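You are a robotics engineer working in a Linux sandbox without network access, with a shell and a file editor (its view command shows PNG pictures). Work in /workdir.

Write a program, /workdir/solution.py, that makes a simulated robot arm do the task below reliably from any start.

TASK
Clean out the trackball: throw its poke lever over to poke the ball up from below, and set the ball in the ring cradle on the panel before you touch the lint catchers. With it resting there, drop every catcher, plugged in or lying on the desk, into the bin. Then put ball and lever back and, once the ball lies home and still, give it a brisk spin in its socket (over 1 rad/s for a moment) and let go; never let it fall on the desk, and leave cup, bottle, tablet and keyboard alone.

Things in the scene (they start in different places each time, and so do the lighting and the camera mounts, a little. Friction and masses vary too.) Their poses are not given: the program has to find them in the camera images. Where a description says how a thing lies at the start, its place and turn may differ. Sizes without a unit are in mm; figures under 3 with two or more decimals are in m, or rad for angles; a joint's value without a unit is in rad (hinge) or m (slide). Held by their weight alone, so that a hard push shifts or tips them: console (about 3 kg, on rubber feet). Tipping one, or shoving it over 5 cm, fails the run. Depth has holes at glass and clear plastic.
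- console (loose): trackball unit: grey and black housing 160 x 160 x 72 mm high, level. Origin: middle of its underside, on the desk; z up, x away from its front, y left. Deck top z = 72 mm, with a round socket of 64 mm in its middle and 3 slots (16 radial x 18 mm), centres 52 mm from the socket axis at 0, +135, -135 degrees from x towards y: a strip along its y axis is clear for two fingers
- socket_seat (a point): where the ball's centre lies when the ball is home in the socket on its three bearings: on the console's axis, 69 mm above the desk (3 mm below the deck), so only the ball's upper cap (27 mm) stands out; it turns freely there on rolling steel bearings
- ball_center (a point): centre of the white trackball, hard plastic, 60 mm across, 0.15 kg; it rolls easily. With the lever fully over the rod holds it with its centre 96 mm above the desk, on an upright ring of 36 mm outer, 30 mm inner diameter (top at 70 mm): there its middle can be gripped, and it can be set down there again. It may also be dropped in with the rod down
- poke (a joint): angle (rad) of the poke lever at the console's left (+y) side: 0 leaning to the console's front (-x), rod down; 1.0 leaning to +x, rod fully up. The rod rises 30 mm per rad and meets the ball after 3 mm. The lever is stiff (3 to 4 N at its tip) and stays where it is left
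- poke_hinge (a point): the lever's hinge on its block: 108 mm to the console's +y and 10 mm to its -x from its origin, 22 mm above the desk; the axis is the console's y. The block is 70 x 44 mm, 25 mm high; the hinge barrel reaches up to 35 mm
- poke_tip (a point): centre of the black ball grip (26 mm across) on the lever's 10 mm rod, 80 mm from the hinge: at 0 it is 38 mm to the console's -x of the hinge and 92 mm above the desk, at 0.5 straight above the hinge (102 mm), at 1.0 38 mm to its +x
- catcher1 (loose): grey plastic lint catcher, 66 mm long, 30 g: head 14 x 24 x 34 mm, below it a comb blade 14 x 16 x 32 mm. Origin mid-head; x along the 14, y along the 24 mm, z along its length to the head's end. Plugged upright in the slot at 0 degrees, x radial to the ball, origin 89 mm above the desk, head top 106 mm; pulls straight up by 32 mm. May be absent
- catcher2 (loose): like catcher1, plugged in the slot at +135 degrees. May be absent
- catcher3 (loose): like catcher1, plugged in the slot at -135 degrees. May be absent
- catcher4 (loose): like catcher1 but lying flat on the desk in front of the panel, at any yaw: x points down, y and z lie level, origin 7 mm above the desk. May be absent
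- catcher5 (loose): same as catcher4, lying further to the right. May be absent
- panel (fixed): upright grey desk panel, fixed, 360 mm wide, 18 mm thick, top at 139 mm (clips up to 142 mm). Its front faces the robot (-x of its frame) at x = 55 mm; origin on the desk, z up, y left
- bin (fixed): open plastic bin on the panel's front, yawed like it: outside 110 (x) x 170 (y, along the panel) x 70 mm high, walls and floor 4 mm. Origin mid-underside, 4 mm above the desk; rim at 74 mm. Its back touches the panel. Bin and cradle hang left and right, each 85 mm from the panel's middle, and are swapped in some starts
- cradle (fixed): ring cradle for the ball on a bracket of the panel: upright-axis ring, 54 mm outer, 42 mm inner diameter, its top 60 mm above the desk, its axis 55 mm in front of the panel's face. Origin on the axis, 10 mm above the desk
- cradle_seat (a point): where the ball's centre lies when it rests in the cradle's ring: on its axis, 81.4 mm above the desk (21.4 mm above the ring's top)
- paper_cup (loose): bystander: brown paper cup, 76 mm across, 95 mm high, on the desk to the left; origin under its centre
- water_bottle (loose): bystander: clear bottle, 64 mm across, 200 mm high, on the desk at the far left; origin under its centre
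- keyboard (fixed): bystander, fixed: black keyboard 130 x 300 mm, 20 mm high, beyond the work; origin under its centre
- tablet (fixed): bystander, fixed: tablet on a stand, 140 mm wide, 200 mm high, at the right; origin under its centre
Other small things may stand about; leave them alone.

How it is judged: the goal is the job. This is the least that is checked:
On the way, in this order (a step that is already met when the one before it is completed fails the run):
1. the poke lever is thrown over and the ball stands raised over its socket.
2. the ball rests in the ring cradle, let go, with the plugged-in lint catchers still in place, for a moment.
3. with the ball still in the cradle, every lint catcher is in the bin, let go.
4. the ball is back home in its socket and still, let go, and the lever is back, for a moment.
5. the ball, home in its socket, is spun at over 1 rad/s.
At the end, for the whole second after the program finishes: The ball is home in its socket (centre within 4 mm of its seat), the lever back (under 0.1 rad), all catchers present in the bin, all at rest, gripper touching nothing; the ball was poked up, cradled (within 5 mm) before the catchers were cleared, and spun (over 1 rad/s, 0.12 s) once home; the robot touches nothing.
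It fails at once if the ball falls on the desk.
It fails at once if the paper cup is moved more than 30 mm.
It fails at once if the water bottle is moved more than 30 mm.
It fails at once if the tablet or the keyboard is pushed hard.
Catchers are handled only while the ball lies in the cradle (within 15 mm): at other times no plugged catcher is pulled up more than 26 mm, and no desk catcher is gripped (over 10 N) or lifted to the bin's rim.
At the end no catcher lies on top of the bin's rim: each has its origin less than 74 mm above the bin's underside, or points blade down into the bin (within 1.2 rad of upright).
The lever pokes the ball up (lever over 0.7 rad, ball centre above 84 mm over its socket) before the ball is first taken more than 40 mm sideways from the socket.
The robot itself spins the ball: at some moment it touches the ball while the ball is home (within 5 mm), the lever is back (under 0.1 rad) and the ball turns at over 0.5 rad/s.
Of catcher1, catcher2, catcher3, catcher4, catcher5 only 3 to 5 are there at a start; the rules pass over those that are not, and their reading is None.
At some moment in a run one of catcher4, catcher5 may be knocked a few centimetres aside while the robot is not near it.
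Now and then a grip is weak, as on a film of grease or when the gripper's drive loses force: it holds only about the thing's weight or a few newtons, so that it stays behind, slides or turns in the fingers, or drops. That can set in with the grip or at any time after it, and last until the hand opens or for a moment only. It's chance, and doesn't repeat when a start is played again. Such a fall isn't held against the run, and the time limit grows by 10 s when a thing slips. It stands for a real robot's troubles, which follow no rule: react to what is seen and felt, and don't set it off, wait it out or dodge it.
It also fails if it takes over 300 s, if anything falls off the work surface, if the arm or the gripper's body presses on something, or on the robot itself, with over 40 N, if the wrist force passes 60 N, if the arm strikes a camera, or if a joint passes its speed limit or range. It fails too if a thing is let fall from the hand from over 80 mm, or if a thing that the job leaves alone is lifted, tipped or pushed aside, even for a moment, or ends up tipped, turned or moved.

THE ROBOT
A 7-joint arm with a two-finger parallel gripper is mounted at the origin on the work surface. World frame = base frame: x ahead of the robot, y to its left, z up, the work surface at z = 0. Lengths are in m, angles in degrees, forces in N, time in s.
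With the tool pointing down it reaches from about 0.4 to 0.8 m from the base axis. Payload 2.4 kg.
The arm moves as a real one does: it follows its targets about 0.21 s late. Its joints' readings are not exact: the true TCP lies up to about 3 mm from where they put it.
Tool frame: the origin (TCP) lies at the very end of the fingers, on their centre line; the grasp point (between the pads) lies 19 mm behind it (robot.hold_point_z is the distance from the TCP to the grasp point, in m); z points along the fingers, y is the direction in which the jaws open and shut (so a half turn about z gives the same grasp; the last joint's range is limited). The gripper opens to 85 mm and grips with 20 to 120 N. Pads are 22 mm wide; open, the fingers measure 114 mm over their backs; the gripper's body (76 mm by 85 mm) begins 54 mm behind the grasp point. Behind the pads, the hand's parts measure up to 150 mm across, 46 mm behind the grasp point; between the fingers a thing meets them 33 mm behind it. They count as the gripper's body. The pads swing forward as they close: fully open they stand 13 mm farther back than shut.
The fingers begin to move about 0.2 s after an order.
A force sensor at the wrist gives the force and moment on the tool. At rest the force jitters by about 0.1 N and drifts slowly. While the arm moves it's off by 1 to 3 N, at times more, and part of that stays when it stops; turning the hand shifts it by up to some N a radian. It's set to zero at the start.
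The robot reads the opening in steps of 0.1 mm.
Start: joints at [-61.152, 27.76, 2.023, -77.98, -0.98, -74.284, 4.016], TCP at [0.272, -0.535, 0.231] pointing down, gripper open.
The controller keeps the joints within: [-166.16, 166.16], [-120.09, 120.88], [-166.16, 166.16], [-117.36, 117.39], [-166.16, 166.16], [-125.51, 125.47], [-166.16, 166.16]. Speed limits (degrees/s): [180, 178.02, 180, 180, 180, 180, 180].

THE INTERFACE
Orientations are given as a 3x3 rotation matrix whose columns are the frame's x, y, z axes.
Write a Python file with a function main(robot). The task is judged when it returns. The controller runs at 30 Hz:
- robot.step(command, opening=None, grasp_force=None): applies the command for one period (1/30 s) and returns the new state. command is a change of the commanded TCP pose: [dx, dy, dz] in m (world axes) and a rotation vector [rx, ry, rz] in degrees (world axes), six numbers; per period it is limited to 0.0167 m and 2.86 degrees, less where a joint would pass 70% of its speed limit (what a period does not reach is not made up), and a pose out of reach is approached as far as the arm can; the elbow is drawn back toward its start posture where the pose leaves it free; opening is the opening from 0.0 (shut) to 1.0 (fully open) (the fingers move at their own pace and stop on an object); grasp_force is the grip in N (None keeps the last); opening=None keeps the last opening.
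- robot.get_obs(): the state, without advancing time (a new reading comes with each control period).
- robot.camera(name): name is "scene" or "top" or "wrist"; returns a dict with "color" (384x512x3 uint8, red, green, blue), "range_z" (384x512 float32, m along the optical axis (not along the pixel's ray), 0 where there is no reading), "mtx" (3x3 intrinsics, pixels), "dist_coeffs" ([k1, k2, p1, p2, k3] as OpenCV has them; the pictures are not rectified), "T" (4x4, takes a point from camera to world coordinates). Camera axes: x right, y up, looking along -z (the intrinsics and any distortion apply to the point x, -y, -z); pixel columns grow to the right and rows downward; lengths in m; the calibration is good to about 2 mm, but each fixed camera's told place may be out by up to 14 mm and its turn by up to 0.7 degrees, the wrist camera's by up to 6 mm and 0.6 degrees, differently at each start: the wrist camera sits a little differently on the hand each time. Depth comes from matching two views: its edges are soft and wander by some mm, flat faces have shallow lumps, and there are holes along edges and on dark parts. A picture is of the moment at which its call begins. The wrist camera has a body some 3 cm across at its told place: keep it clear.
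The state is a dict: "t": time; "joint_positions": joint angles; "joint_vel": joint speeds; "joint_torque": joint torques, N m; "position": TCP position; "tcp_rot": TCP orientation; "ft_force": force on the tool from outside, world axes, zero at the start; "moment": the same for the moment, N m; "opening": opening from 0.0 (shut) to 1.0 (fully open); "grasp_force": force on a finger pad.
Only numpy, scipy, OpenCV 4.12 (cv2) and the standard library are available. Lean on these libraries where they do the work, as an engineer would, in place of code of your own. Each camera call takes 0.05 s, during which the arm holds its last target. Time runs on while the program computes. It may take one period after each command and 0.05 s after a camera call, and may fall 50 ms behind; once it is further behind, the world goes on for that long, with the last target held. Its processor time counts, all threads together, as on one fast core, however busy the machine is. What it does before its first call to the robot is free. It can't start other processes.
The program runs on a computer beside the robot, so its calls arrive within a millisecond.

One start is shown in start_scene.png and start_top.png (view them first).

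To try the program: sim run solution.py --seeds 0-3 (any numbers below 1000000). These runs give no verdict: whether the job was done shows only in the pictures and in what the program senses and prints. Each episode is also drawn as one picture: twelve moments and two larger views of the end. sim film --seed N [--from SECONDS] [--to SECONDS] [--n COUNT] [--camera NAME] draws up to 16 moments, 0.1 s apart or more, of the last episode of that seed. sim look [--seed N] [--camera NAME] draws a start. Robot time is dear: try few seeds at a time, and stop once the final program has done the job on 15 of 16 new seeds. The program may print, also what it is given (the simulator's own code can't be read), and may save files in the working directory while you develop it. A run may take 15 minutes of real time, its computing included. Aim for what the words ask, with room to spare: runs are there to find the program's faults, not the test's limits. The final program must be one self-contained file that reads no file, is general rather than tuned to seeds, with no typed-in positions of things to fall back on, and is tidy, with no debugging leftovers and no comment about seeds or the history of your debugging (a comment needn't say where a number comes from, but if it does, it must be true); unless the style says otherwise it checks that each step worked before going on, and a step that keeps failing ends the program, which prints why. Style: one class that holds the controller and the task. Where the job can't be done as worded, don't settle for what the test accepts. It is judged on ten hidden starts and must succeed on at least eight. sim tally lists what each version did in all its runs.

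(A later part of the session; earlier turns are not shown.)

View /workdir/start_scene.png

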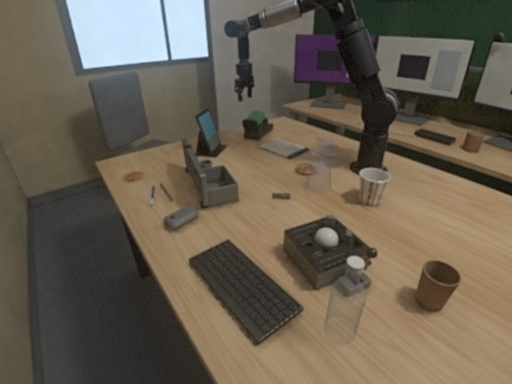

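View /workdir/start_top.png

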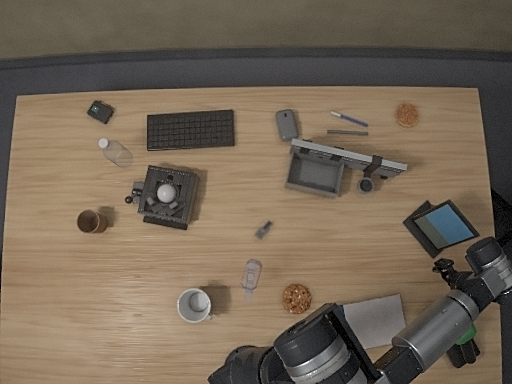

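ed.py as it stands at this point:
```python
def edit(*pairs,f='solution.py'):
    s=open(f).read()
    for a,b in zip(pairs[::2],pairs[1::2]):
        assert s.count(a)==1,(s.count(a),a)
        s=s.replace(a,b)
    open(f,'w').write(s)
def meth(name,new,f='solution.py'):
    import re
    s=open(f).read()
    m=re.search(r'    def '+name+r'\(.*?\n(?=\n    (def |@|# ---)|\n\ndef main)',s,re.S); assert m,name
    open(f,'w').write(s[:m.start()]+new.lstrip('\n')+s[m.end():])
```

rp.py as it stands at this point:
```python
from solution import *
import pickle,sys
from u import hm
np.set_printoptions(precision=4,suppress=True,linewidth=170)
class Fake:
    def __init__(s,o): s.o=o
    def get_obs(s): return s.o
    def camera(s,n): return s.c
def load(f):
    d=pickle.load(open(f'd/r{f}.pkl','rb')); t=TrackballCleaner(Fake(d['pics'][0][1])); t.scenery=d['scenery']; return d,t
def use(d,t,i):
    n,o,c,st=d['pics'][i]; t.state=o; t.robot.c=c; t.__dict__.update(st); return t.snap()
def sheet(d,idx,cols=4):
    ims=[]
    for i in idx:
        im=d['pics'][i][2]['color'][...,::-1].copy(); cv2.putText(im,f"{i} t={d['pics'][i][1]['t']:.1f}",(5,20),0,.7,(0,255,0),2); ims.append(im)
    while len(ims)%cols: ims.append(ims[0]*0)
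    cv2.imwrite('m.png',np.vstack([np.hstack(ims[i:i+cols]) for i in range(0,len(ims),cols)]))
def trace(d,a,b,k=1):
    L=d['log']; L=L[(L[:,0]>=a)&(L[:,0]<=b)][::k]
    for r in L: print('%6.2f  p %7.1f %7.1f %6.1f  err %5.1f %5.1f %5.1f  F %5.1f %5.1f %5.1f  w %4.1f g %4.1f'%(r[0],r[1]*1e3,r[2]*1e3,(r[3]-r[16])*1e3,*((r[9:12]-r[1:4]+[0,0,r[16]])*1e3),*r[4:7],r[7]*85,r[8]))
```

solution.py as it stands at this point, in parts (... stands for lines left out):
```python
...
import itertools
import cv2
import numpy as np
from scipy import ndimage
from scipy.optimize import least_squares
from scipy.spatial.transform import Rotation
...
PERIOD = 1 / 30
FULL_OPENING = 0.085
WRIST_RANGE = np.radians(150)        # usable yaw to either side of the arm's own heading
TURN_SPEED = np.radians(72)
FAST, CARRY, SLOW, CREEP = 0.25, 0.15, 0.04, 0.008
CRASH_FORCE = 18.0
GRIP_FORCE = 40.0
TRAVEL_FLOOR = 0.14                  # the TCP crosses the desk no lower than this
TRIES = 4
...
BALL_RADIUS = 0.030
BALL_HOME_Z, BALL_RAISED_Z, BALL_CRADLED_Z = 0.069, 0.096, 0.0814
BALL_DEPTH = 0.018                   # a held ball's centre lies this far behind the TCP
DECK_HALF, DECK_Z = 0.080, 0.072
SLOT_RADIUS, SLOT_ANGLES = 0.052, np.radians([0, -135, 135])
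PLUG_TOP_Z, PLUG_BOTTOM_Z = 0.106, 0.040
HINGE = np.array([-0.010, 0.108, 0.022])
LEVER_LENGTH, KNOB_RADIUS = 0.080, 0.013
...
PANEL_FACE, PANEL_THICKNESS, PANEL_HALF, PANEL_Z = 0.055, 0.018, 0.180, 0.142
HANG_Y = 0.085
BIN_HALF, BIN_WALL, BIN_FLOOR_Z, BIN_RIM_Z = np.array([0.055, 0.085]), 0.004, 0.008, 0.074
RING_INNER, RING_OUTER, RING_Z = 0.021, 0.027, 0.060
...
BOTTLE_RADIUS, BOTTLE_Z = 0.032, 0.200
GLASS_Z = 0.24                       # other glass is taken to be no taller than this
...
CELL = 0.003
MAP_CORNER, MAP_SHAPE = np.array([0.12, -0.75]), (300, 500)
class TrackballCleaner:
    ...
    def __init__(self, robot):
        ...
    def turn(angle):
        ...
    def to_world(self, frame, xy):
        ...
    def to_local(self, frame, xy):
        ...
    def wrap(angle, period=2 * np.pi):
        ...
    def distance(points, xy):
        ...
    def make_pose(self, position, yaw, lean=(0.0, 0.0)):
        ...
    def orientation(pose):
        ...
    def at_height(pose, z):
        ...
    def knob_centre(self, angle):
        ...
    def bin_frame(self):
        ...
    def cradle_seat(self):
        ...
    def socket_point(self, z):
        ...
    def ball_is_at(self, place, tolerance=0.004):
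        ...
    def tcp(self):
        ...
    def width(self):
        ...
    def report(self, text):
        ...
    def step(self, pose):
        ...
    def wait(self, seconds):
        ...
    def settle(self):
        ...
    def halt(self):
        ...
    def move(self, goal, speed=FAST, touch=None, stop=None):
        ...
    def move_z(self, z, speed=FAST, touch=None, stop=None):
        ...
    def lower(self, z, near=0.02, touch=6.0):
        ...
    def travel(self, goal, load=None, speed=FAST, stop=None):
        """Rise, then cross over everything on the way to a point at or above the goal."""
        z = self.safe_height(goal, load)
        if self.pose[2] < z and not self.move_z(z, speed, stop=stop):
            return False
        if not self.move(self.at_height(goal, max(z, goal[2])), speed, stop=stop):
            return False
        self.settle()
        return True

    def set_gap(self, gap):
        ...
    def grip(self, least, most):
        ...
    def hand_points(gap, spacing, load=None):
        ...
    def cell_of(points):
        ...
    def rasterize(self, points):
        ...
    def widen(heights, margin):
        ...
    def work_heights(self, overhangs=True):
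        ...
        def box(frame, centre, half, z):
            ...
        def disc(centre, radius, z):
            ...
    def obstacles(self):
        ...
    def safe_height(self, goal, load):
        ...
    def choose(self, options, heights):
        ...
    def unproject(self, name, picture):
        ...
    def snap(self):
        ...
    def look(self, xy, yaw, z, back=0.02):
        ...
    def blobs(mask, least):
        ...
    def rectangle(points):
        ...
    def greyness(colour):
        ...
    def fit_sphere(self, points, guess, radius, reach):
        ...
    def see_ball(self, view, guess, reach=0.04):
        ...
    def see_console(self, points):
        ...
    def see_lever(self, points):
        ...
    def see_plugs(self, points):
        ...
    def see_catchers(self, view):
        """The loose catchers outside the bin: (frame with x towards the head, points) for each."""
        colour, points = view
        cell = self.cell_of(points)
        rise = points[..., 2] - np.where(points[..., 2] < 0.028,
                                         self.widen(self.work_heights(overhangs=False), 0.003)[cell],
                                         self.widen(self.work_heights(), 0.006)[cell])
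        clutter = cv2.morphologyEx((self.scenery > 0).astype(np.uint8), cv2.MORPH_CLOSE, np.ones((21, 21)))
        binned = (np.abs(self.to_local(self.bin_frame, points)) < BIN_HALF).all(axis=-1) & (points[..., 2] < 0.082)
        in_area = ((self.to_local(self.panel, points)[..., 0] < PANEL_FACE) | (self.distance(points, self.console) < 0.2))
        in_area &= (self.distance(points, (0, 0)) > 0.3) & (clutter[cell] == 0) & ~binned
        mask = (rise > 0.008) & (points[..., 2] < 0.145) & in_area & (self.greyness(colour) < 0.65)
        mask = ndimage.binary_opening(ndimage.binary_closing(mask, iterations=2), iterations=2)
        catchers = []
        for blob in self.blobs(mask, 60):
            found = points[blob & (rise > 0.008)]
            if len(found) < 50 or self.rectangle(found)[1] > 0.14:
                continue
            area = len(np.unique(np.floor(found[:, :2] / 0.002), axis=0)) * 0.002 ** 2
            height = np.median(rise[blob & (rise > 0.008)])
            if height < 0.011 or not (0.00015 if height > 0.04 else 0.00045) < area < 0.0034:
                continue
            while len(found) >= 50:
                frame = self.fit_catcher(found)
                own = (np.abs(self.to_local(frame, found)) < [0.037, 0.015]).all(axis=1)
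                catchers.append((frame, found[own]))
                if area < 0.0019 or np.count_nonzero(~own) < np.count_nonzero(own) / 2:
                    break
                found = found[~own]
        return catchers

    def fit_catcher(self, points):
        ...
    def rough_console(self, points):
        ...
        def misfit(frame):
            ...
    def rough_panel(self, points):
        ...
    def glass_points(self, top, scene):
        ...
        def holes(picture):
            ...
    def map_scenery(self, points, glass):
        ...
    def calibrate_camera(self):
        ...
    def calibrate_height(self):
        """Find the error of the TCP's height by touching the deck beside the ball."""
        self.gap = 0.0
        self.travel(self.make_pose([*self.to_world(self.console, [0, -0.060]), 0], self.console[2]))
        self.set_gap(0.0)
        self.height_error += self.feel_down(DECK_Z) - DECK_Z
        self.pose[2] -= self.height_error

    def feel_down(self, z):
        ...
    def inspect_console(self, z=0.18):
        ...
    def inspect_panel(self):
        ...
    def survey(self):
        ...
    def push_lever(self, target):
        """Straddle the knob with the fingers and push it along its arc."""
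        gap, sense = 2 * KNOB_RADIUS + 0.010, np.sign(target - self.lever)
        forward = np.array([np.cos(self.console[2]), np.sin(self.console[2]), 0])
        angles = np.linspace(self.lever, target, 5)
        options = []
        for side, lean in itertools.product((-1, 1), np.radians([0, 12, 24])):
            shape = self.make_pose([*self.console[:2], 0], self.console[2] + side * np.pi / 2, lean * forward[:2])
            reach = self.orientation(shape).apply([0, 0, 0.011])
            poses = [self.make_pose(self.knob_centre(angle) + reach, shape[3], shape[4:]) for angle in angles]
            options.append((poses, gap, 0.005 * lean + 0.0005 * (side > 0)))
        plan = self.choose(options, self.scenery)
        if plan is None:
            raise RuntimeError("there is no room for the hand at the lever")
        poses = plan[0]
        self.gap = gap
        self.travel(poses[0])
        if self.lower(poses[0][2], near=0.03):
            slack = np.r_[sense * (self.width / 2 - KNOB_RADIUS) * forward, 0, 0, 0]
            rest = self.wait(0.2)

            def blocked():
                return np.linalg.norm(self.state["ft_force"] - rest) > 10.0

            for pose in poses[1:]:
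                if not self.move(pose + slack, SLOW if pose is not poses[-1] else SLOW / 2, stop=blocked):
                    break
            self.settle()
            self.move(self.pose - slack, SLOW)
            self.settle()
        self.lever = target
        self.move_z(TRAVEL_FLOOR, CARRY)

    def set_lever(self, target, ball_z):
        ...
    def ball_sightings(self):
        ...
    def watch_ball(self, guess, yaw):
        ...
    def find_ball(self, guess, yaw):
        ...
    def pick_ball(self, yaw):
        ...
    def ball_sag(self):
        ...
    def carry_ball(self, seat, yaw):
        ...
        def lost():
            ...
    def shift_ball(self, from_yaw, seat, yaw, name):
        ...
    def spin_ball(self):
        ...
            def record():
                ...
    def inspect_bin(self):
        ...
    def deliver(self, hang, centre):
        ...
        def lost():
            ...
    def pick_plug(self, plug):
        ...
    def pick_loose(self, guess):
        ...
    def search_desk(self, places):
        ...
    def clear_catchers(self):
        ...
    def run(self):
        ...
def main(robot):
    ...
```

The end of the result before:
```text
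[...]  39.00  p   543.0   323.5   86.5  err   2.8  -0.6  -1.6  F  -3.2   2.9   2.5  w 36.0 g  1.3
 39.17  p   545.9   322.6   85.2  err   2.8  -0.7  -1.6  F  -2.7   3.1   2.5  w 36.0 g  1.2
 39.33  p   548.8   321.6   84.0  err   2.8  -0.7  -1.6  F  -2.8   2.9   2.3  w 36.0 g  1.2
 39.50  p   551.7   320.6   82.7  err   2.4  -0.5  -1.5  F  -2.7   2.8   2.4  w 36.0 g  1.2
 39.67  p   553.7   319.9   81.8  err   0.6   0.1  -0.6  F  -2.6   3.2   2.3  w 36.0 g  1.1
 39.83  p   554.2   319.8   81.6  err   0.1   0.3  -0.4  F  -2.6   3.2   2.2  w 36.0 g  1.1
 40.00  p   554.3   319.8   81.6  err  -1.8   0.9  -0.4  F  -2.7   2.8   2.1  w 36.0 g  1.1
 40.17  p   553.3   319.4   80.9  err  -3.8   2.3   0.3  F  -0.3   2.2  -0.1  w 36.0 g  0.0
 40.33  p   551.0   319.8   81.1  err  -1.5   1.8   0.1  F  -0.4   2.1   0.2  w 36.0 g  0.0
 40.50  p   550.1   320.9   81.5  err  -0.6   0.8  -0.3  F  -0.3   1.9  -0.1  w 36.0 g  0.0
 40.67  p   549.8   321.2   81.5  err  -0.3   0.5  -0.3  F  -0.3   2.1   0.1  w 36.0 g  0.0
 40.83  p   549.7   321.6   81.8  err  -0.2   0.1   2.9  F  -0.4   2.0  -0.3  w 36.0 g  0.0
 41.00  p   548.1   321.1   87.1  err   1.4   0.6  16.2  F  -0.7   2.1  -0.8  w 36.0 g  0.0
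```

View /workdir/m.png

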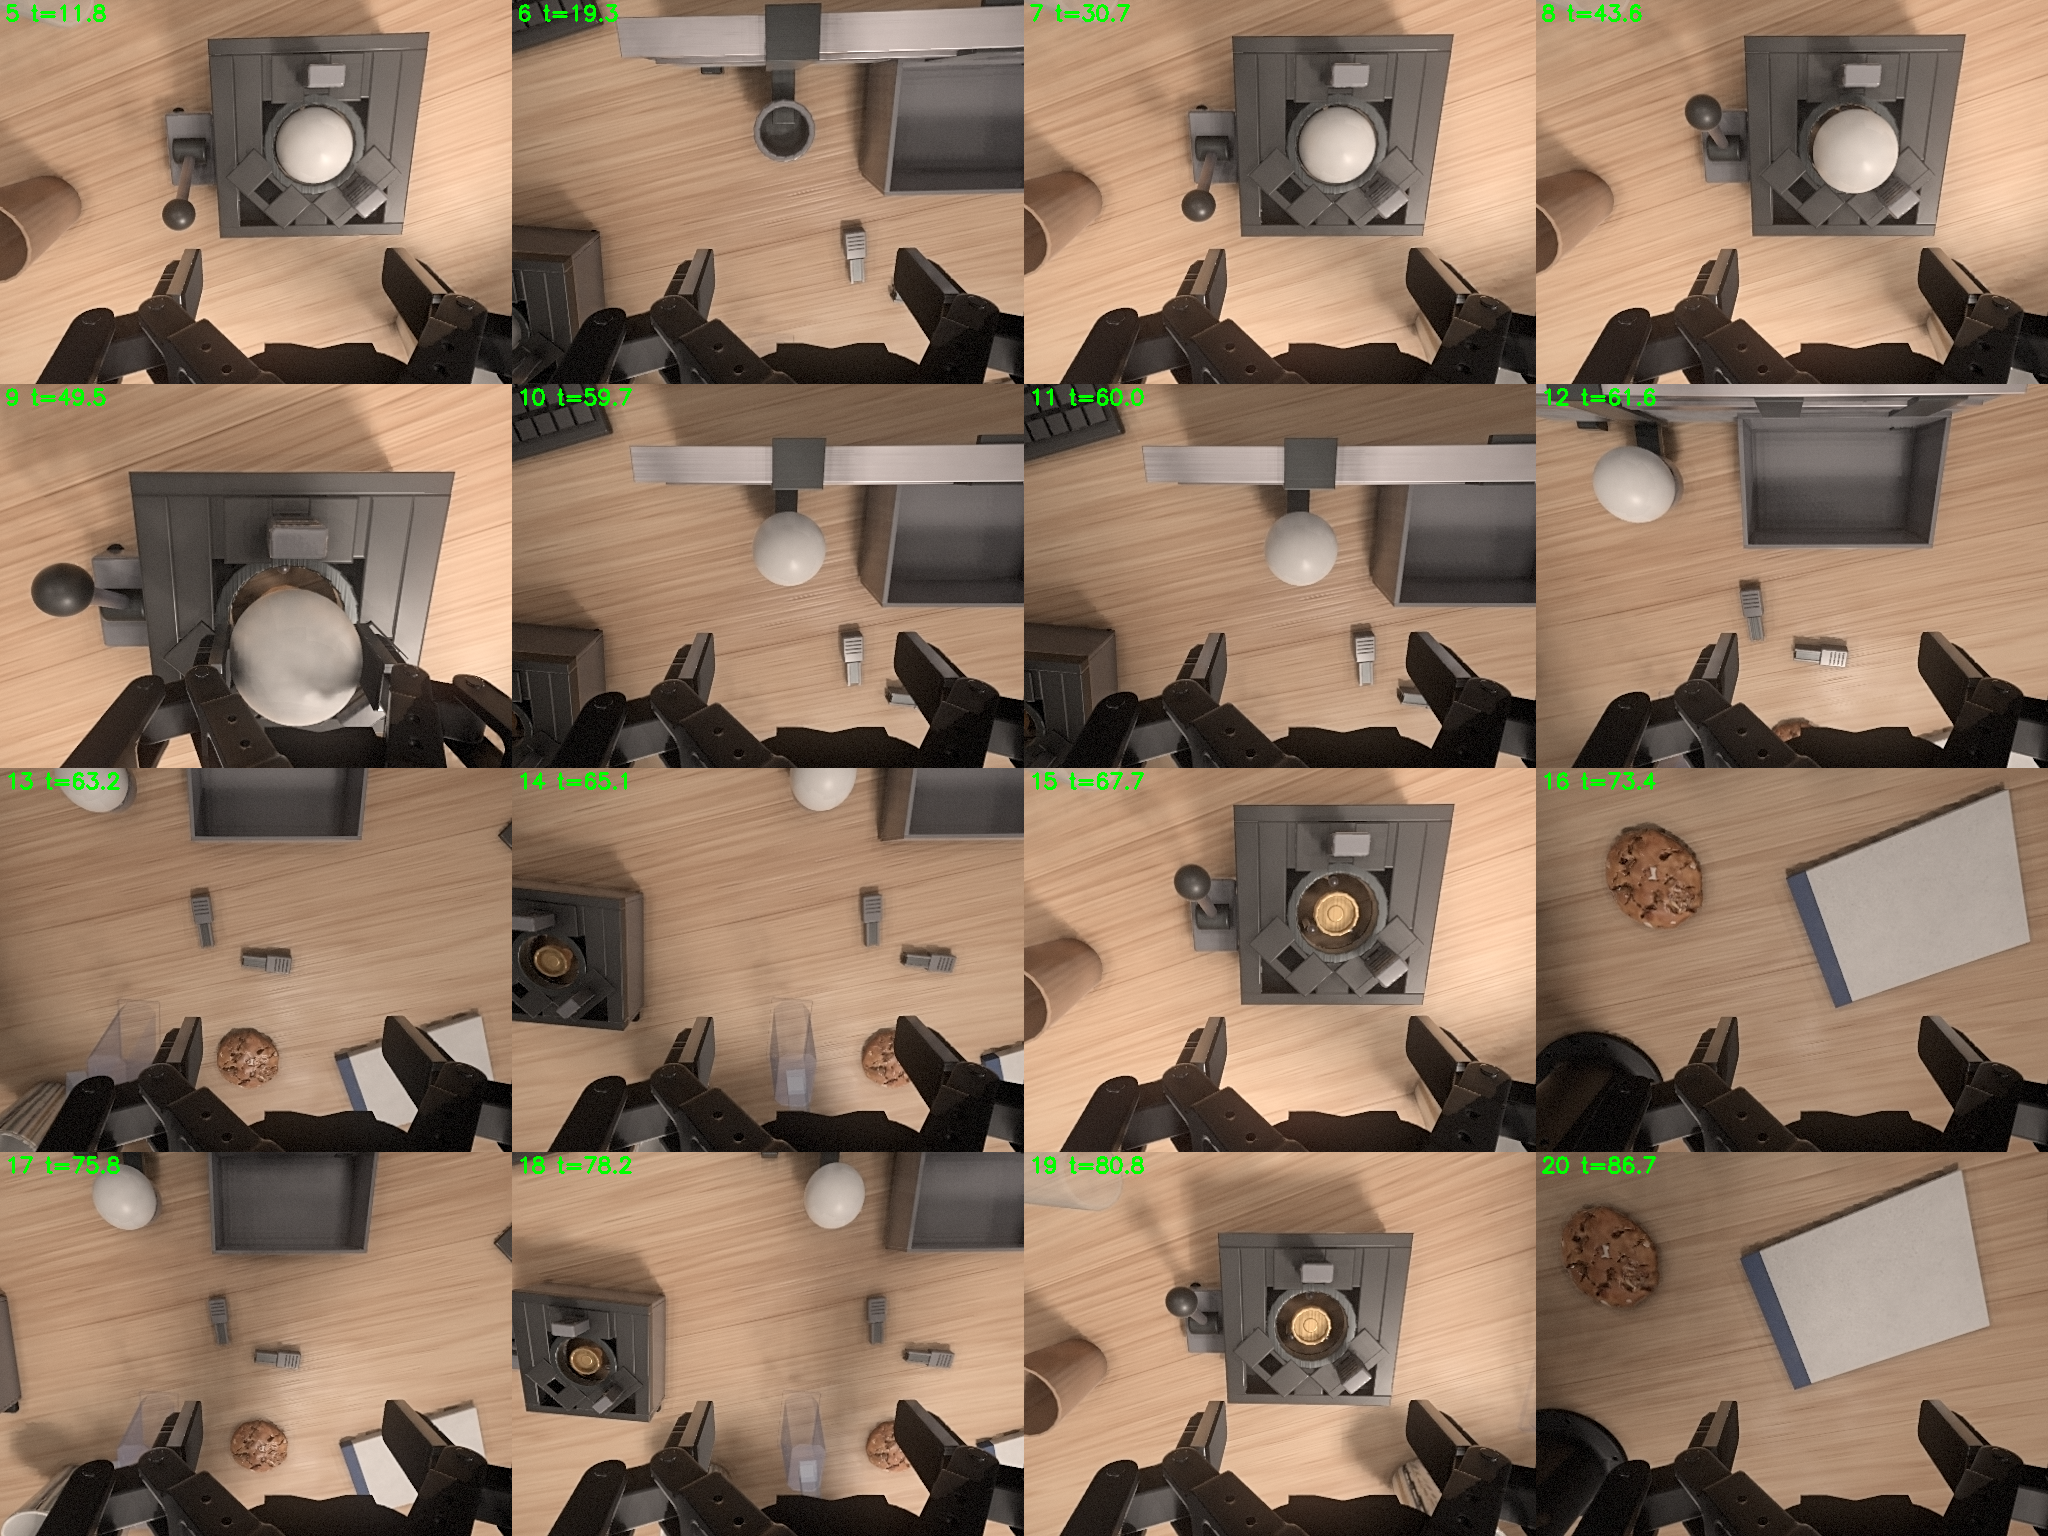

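```bash
cd /workdir; cat > e2.py <<'E'
from ed import *
meth('move','''
    def move(self, path, speed=FAST, touch=None, stop=None):
        """Move in straight lines to a pose, or through several; returns whether the end was reached.

        The move ends early when the wrist force changes by `touch` or when `stop()` is true.
        """
        path, force = np.vstack([self.pose, path]), self.state["ft_force"]
        legs = np.diff(path, axis=0)
        times = np.cumsum(np.maximum(np.linalg.norm(legs[:, :3], axis=1) / speed,
                                     np.linalg.norm(legs[:, 3:], axis=1) / TURN_SPEED) + 1e-6)
        ticks = np.linspace(0, times[-1], 1 + int(np.ceil(times[-1] / PERIOD)))[1:]
        poses = np.column_stack([np.interp(ticks, np.r_[0, times], column) for column in path.T])
        ramp = np.hanning(14 if speed > SLOW else 6)[1:-1]
        steps = np.diff(poses, axis=0, prepend=path[:1])
        poses = path[0] + np.column_stack([np.convolve(column, ramp / ramp.sum()) for column in steps.T]).cumsum(0)
        for pose in [*poses, *[path[-1]] * (7 if touch else 0)]:
            self.step(pose)
            push = np.linalg.norm(self.state["ft_force"] - force)
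            if (touch and push > touch) or (stop and stop()):
                self.halt()
                return False
            if push > CRASH_FORCE:
                self.halt()
                raise RuntimeError(f"the hand ran into something at {self.tcp.round(3)}")
        return True
''')
edit('''        if self.pose[2] < z and not self.move_z(z, speed, stop=stop):
            return False
''','''        if self.pose[2] < z - 0.002 and not self.move_z(z, speed, stop=stop):
            return False
''',
'''        self.pose[2] -= self.height_error
''','''        self.pose[2] -= self.height_error
        self.move_z(TRAVEL_FLOOR, CARRY)
''',
'''        angles = np.linspace(self.lever, target, 5)
''','''        angles = np.linspace(self.lever, target, 7)
        # The pad rises faster than the climbing knob's skin, so that their friction helps the push.
        depths = np.interp(np.abs(angles - (1 - target)), [0, 0.5, 1], [0.016, 0.007, 0.010])
''',
'''            reach = self.orientation(shape).apply([0, 0, 0.011])
            poses = [self.make_pose(self.knob_centre(angle) + reach, shape[3], shape[4:]) for angle in angles]
''','''            along = self.orientation(shape).apply([0, 0, 1])
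            poses = [self.make_pose(self.knob_centre(angle) + depth * along, shape[3], shape[4:])
                     for angle, depth in zip(angles, depths)]
''',
'''            rest = self.wait(0.2)

            def blocked():
                return np.linalg.norm(self.state["ft_force"] - rest) > 10.0

            for pose in poses[1:]:
                if not self.move(pose + slack, SLOW if pose is not poses[-1] else SLOW / 2, stop=blocked):
                    break
            self.settle()
            self.move(self.pose - slack, SLOW)
            self.settle()
''','''            if self.move(poses[:-1] + slack, SLOW * 0.8, touch=15.0):
                self.move(poses[-1] + slack, SLOW / 2, touch=6.0)
            self.move(self.pose - slack, SLOW)
            self.wait(0.2)
''',
'''        poses = plan[0]
''','''        poses = np.array(plan[0])
''',
'''        clutter = cv2.morphologyEx((self.scenery > 0).astype(np.uint8), cv2.MORPH_CLOSE, np.ones((21, 21)))
''','''        raised = self.rasterize(points[(rise > 0.004) & (points[..., 2] < 0.028)]) > 0
        slabs = ndimage.binary_opening(ndimage.binary_closing(raised), np.ones((17, 17)))
        clutter = cv2.morphologyEx(((self.scenery > 0) | (self.widen(slabs * 1.0, 0.015) > 0)).astype(np.uint8),
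                                   cv2.MORPH_CLOSE, np.ones((21, 21)))
''',
'''        in_area = ((self.to_local(self.panel, points)[..., 0] < PANEL_FACE) | (self.distance(points, self.console) < 0.2))
''','''        depth = PANEL_FACE - self.to_local(self.panel, points)[..., 0]
        in_area = ((depth > 0) & (depth < 0.36)) | (self.distance(points, self.console) < 0.2)
''',
'''            if height < 0.011 or''','''            if height < 0.012 or''')
E
python3 e2.py
python3 -c "
from rp import *
d,t=load(29373)
for i in range(12,37):
    v=use(d,t,i); print(i,[(c[0],len(c[1]),np.median(c[1][:,2]).round(4)) for c in t.see_catchers(v)])
v=use(d,t,16); print(np.nanmedian(v[1][100:150,330:400,2]))
trace(d,46,58,6)
"
```

```text
12 [(array([ 0.4407, -0.1502,  6.1649]), 697, np.float64(0.0137)), (array([ 0.3685, -0.219 ,  4.398 ]), 682, np.float64(0.0134))]
13 [(array([ 0.4408, -0.1499,  6.174 ]), 626, np.float64(0.0136)), (array([ 0.3682, -0.219 ,  4.4029]), 569, np.float64(0.0137))]
14 [(array([ 0.4414, -0.1502,  6.1992]), 681, np.float64(0.0137)), (array([ 0.3696, -0.2188,  4.4043]), 588, np.float64(0.0134))]
15 []
16 []
17 [(array([ 0.3678, -0.2185,  4.3859]), 495, np.float64(0.0134)), (array([ 0.4403, -0.1496,  6.1655]), 493, np.float64(0.0135))]
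18 [(array([ 0.4412, -0.1499,  6.1829]), 546, np.float64(0.0136)), (array([ 0.3692, -0.2194,  4.396 ]), 494, np.float64(0.0132))]
19 []
20 []
21 [(array([ 0.4408, -0.15  ,  6.149 ]), 509, np.float64(0.0137)), (array([ 0.3686, -0.2176,  4.3428]), 498, np.float64(0.0135))]
22 [(array([ 0.4413, -0.1501,  6.1699]), 555, np.float64(0.0136)), (array([ 0.3686, -0.2197,  4.3838]), 529, np.float64(0.0135))]
23 []
24 []
25 [(array([ 0.4409, -0.15  ,  6.1561]), 515, np.float64(0.0137)), (array([ 0.3687, -0.2177,  4.37  ]), 506, np.float64(0.0134))]
26 [(array([ 0.4415, -0.1501,  6.1836]), 534, np.float64(0.0137)), (array([ 0.3686, -0.2191,  4.4006]), 510, np.float64(0.0135))]
27 []
28 []
29 [(array([ 0.4407, -0.1501,  6.1518]), 521, np.float64(0.0136)), (array([ 0.3685, -0.2183,  4.3464]), 489, np.float64(0.0134))]
30 [(array([ 0.4413, -0.1503,  6.1895]), 560, np.float64(0.0135)), (array([ 0.3687, -0.2193,  4.3887]), 515, np.float64(0.0134))]
31 []
32 []
33 [(array([ 0.441 , -0.1502,  6.1421]), 533, np.float64(0.0136)), (array([ 0.3687, -0.2185,  4.3726]), 496, np.float64(0.0134))]
34 [(array([ 0.4416, -0.1499,  6.1747]), 558, np.float64(0.0135)), (array([ 0.3685, -0.2194,  4.4123]), 503, np.float64(0.0135))]
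35 []
36 []
0.01185919145626324
 46.01  p   488.4   228.4  103.9  err  -0.2   0.3  -1.4  F   1.8  -1.2   0.1  w 78.0 g  0.0
 46.21  p   488.1   228.3  103.1  err   0.1   0.4  -0.6  F   1.8  -1.2   0.1  w 78.0 g  0.0
 46.41  p   487.4   227.9  102.4  err   0.7   0.8   0.1  F   1.7  -1.3   0.0  w 78.0 g  0.0
 46.61  p   488.0   228.2  102.5  err   0.2   0.5  -1.6  F   1.8  -1.2   0.2  w 78.0 g  0.0
 46.81  p   488.5   228.5  100.4  err  -0.3   0.2  -3.5  F   2.0  -0.9   0.1  w 78.0 g  0.0
 47.01  p   489.2   228.9   97.1  err  -1.1  -0.2  -4.2  F   2.2  -1.3   0.2  w 78.0 g  0.0
 47.21  p   488.5   228.5   92.8  err  -0.4   0.2  -3.8  F   1.8  -1.4   0.2  w 78.0 g  0.0
 47.41  p   488.4   228.4   88.8  err  -0.2   0.3  -3.7  F   1.8  -1.3   0.1  w 78.0 g  0.0
 47.61  p   488.3   228.4   84.8  err  -0.2   0.3  -3.7  F   1.9  -1.2   0.0  w 78.0 g  0.0
 47.81  p   488.3   228.4   80.9  err  -0.1   0.3  -3.3  F   2.1  -1.1  -0.1  w 78.0 g  0.0
 48.01  p   488.2   228.3   78.4  err  -0.1   0.4  -0.9  F   2.1  -1.2   0.1  w 78.0 g  0.0
 48.21  p   488.1   228.3   77.9  err   0.1   0.5  -0.4  F   1.9  -1.2   0.2  w 78.0 g  0.0
 48.41  p   487.8   228.1   77.7  err   0.3   0.6  -0.2  F   1.3  -0.9   3.1  w 57.8 g 42.1
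 48.61  p   487.9   228.2   77.7  err   0.2   0.6  -0.2  F   1.8  -1.2   2.3  w 57.8 g 42.3
 48.81  p   488.1   228.2   77.7  err   0.0   0.5  -0.0  F   1.2  -1.5   2.4  w 57.8 g 42.3
 49.01  p   487.7   228.2   78.6  err   0.5   0.5   6.2  F   2.1  -1.4  -1.9  w 57.8 g 43.1
 49.21  p   488.2   228.3   85.6  err  -0.0   0.4   3.9  F   1.9  -1.1  -1.6  w 57.8 g 43.1
 49.41  p   488.3   228.4   89.1  err  -0.2   0.3   0.4  F   2.0  -1.3  -1.6  w 57.8 g 43.1
 49.66  p   488.2   228.3   89.6  err  -0.1   0.4   0.1  F   2.1  -1.2  -1.9  w 57.8 g 43.1
 49.86  p   487.9   228.2   92.3  err   0.2   0.5   9.5  F   1.8  -1.2  -2.4  w 57.8 g 43.1
 50.06  p   488.2   228.3  108.6  err  -0.1   0.4  19.2  F   1.6  -1.9  -1.8  w 57.8 g 43.1
 50.26  p   489.0   228.7  130.2  err  -0.8  -0.0   9.5  F   1.6  -1.2  -1.8  w 57.8 g 43.1
 50.46  p   488.4   228.4  138.3  err   0.3  -1.4   1.7  F   2.1  -1.1  -1.9  w 57.8 g 43.1
 50.66  p   490.0   223.3  139.6  err   5.7 -15.7   0.4  F   2.0  -0.7  -1.9  w 57.8 g 43.1
 50.86  p   498.8   201.8  140.8  err   6.9 -22.4  -0.8  F   2.4  -1.0  -1.7  w 57.8 g 43.1
 51.06  p   508.4   174.3  141.1  err   7.3 -23.0  -1.1  F   2.6  -1.2  -1.5  w 57.8 g 43.1
 51.26  p   517.5   145.9  141.2  err   8.3 -22.8  -1.2  F   2.1  -0.4  -1.9  w 57.8 g 43.1
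 51.46  p   527.5   117.8  141.3  err   8.3 -22.9  -1.3  F   2.1  -0.5  -1.9  w 57.8 g 43.1
 51.66  p   537.5    89.6  141.3  err   8.3 -22.9  -1.3  F   1.6  -0.8  -1.5  w 57.8 g 43.1
 51.86  p   547.5    61.5  141.3  err   8.4 -23.0  -1.3  F   1.8  -1.0  -1.2  w 57.8 g 43.1
 52.06  p   557.4    32.9  141.4  err   8.5 -22.5  -1.4  F   2.4  -0.7  -1.0  w 57.8 g 43.1
 52.26  p   567.4     3.9  141.4  err   8.6 -21.8  -1.4  F   2.0  -1.6  -1.7  w 57.8 g 43.1
 52.46  p   577.8   -22.7  140.7  err   8.2 -23.3  -0.7  F   1.7  -1.0  -2.0  w 57.8 g 43.1
 52.66  p   587.9   -50.7  140.4  err   8.1 -23.5  -0.4  F   2.2  -1.4  -1.8  w 57.8 g 43.1
 52.86  p   597.8   -78.1  140.3  err   6.3 -18.5  -0.3  F   2.6  -1.4  -2.0  w 57.8 g 43.1
 53.06  p   603.5   -95.3  140.1  err   1.8  -4.7  -0.1  F   2.1  -1.5  -1.7  w 57.8 g 43.1
 53.26  p   604.9   -99.0  140.4  err   0.3  -1.0  -0.4  F   2.1  -1.2  -1.7  w 57.8 g 43.1
 53.46  p   605.3   -99.6  140.5  err  -0.1  -0.4  -0.5  F   2.3  -1.1  -1.6  w 57.8 g 43.1
 53.66  p   605.5  -100.1  140.3  err  -0.2   0.1  -3.3  F   2.4  -1.1  -1.6  w 57.8 g 43.1
 53.86  p   606.2  -100.4  134.9  err  -0.9   0.4 -10.8  F   2.3  -1.2  -1.3  w 57.8 g 43.1
 54.06  p   605.5  -100.3  121.6  err  -0.2   0.3 -12.1  F   2.3  -1.5  -1.7  w 57.8 g 43.1
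 54.26  p   605.4  -100.4  107.3  err  -0.2   0.4 -12.5  F   2.6  -1.1  -1.5  w 57.8 g 43.1
 54.46  p   605.3  -100.3   93.2  err  -0.1   0.3 -10.0  F   2.1  -1.3  -1.5  w 57.8 g 43.1
 54.66  p   605.2  -100.3   84.3  err   0.1   0.3  -2.9  F   2.0  -1.1  -1.8  w 57.8 g 43.1
 54.86  p   605.5  -100.4   82.5  err  -0.2   0.4  -1.1  F   2.1  -1.2  -1.6  w 57.8 g 43.1
 55.06  p   605.5  -100.4   82.1  err  -0.2   0.4  -0.9  F   2.3  -1.1  -1.7  w 57.8 g 43.1
 55.26  p   605.5  -100.4   81.0  err  -0.2   0.4  -2.1  F   2.2  -1.3  -1.6  w 57.8 g 43.1
 55.46  p   605.4  -100.3   78.8  err  -0.1   0.3  -2.3  F   2.1  -1.4  -1.7  w 57.8 g 43.1
 55.66  p   605.4  -100.4   76.4  err  -0.1   0.3  -2.3  F   2.1  -1.2  -1.6  w 57.8 g 43.1
 55.86  p   605.4  -100.4   74.1  err  -0.1   0.4  -2.3  F   2.2  -1.2  -1.7  w 57.8 g 43.1
 56.06  p   605.4  -100.4   71.8  err  -0.1   0.3  -2.3  F   2.4  -1.2  -1.6  w 57.8 g 43.1
 56.26  p   605.4  -100.3   69.4  err  -0.1   0.3  -2.3  F   2.5  -1.2  -1.7  w 57.8 g 43.1
 56.46  p   605.4  -100.4   67.1  err  -0.1   0.3  -2.3  F   2.5  -1.3  -1.8  w 57.8 g 43.1
 56.66  p   605.4  -100.3   64.7  err  -0.1   0.3  -2.3  F   2.2  -1.4  -1.7  w 57.8 g 43.1
 56.86  p   605.1  -100.9   63.6  err   0.2   0.4   0.4  F   0.6  -1.5   3.0  w 57.8 g 43.4
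 57.06  p   605.2  -100.9   63.5  err   0.1   0.4   0.5  F  -0.2  -1.2   4.3  w 57.8 g 43.5
 57.26  p   605.2  -100.9   63.6  err   0.1   0.4   0.5  F   0.4  -1.5   2.9  w 57.8 g 43.5
 57.46  p   605.4  -100.5   63.7  err  -0.1  -0.0   0.3  F   2.1  -1.3  -0.2  w 75.1 g  0.0
 57.66  p   605.5  -100.7   64.1  err  -0.2   0.2  -0.1  F   2.3  -1.2  -0.0  w 78.0 g  0.0
 57.86  p   605.1  -100.7   64.9  err   0.2   0.3   4.9  F   2.7  -1.3  -0.3  w 78.0 g  0.0
```

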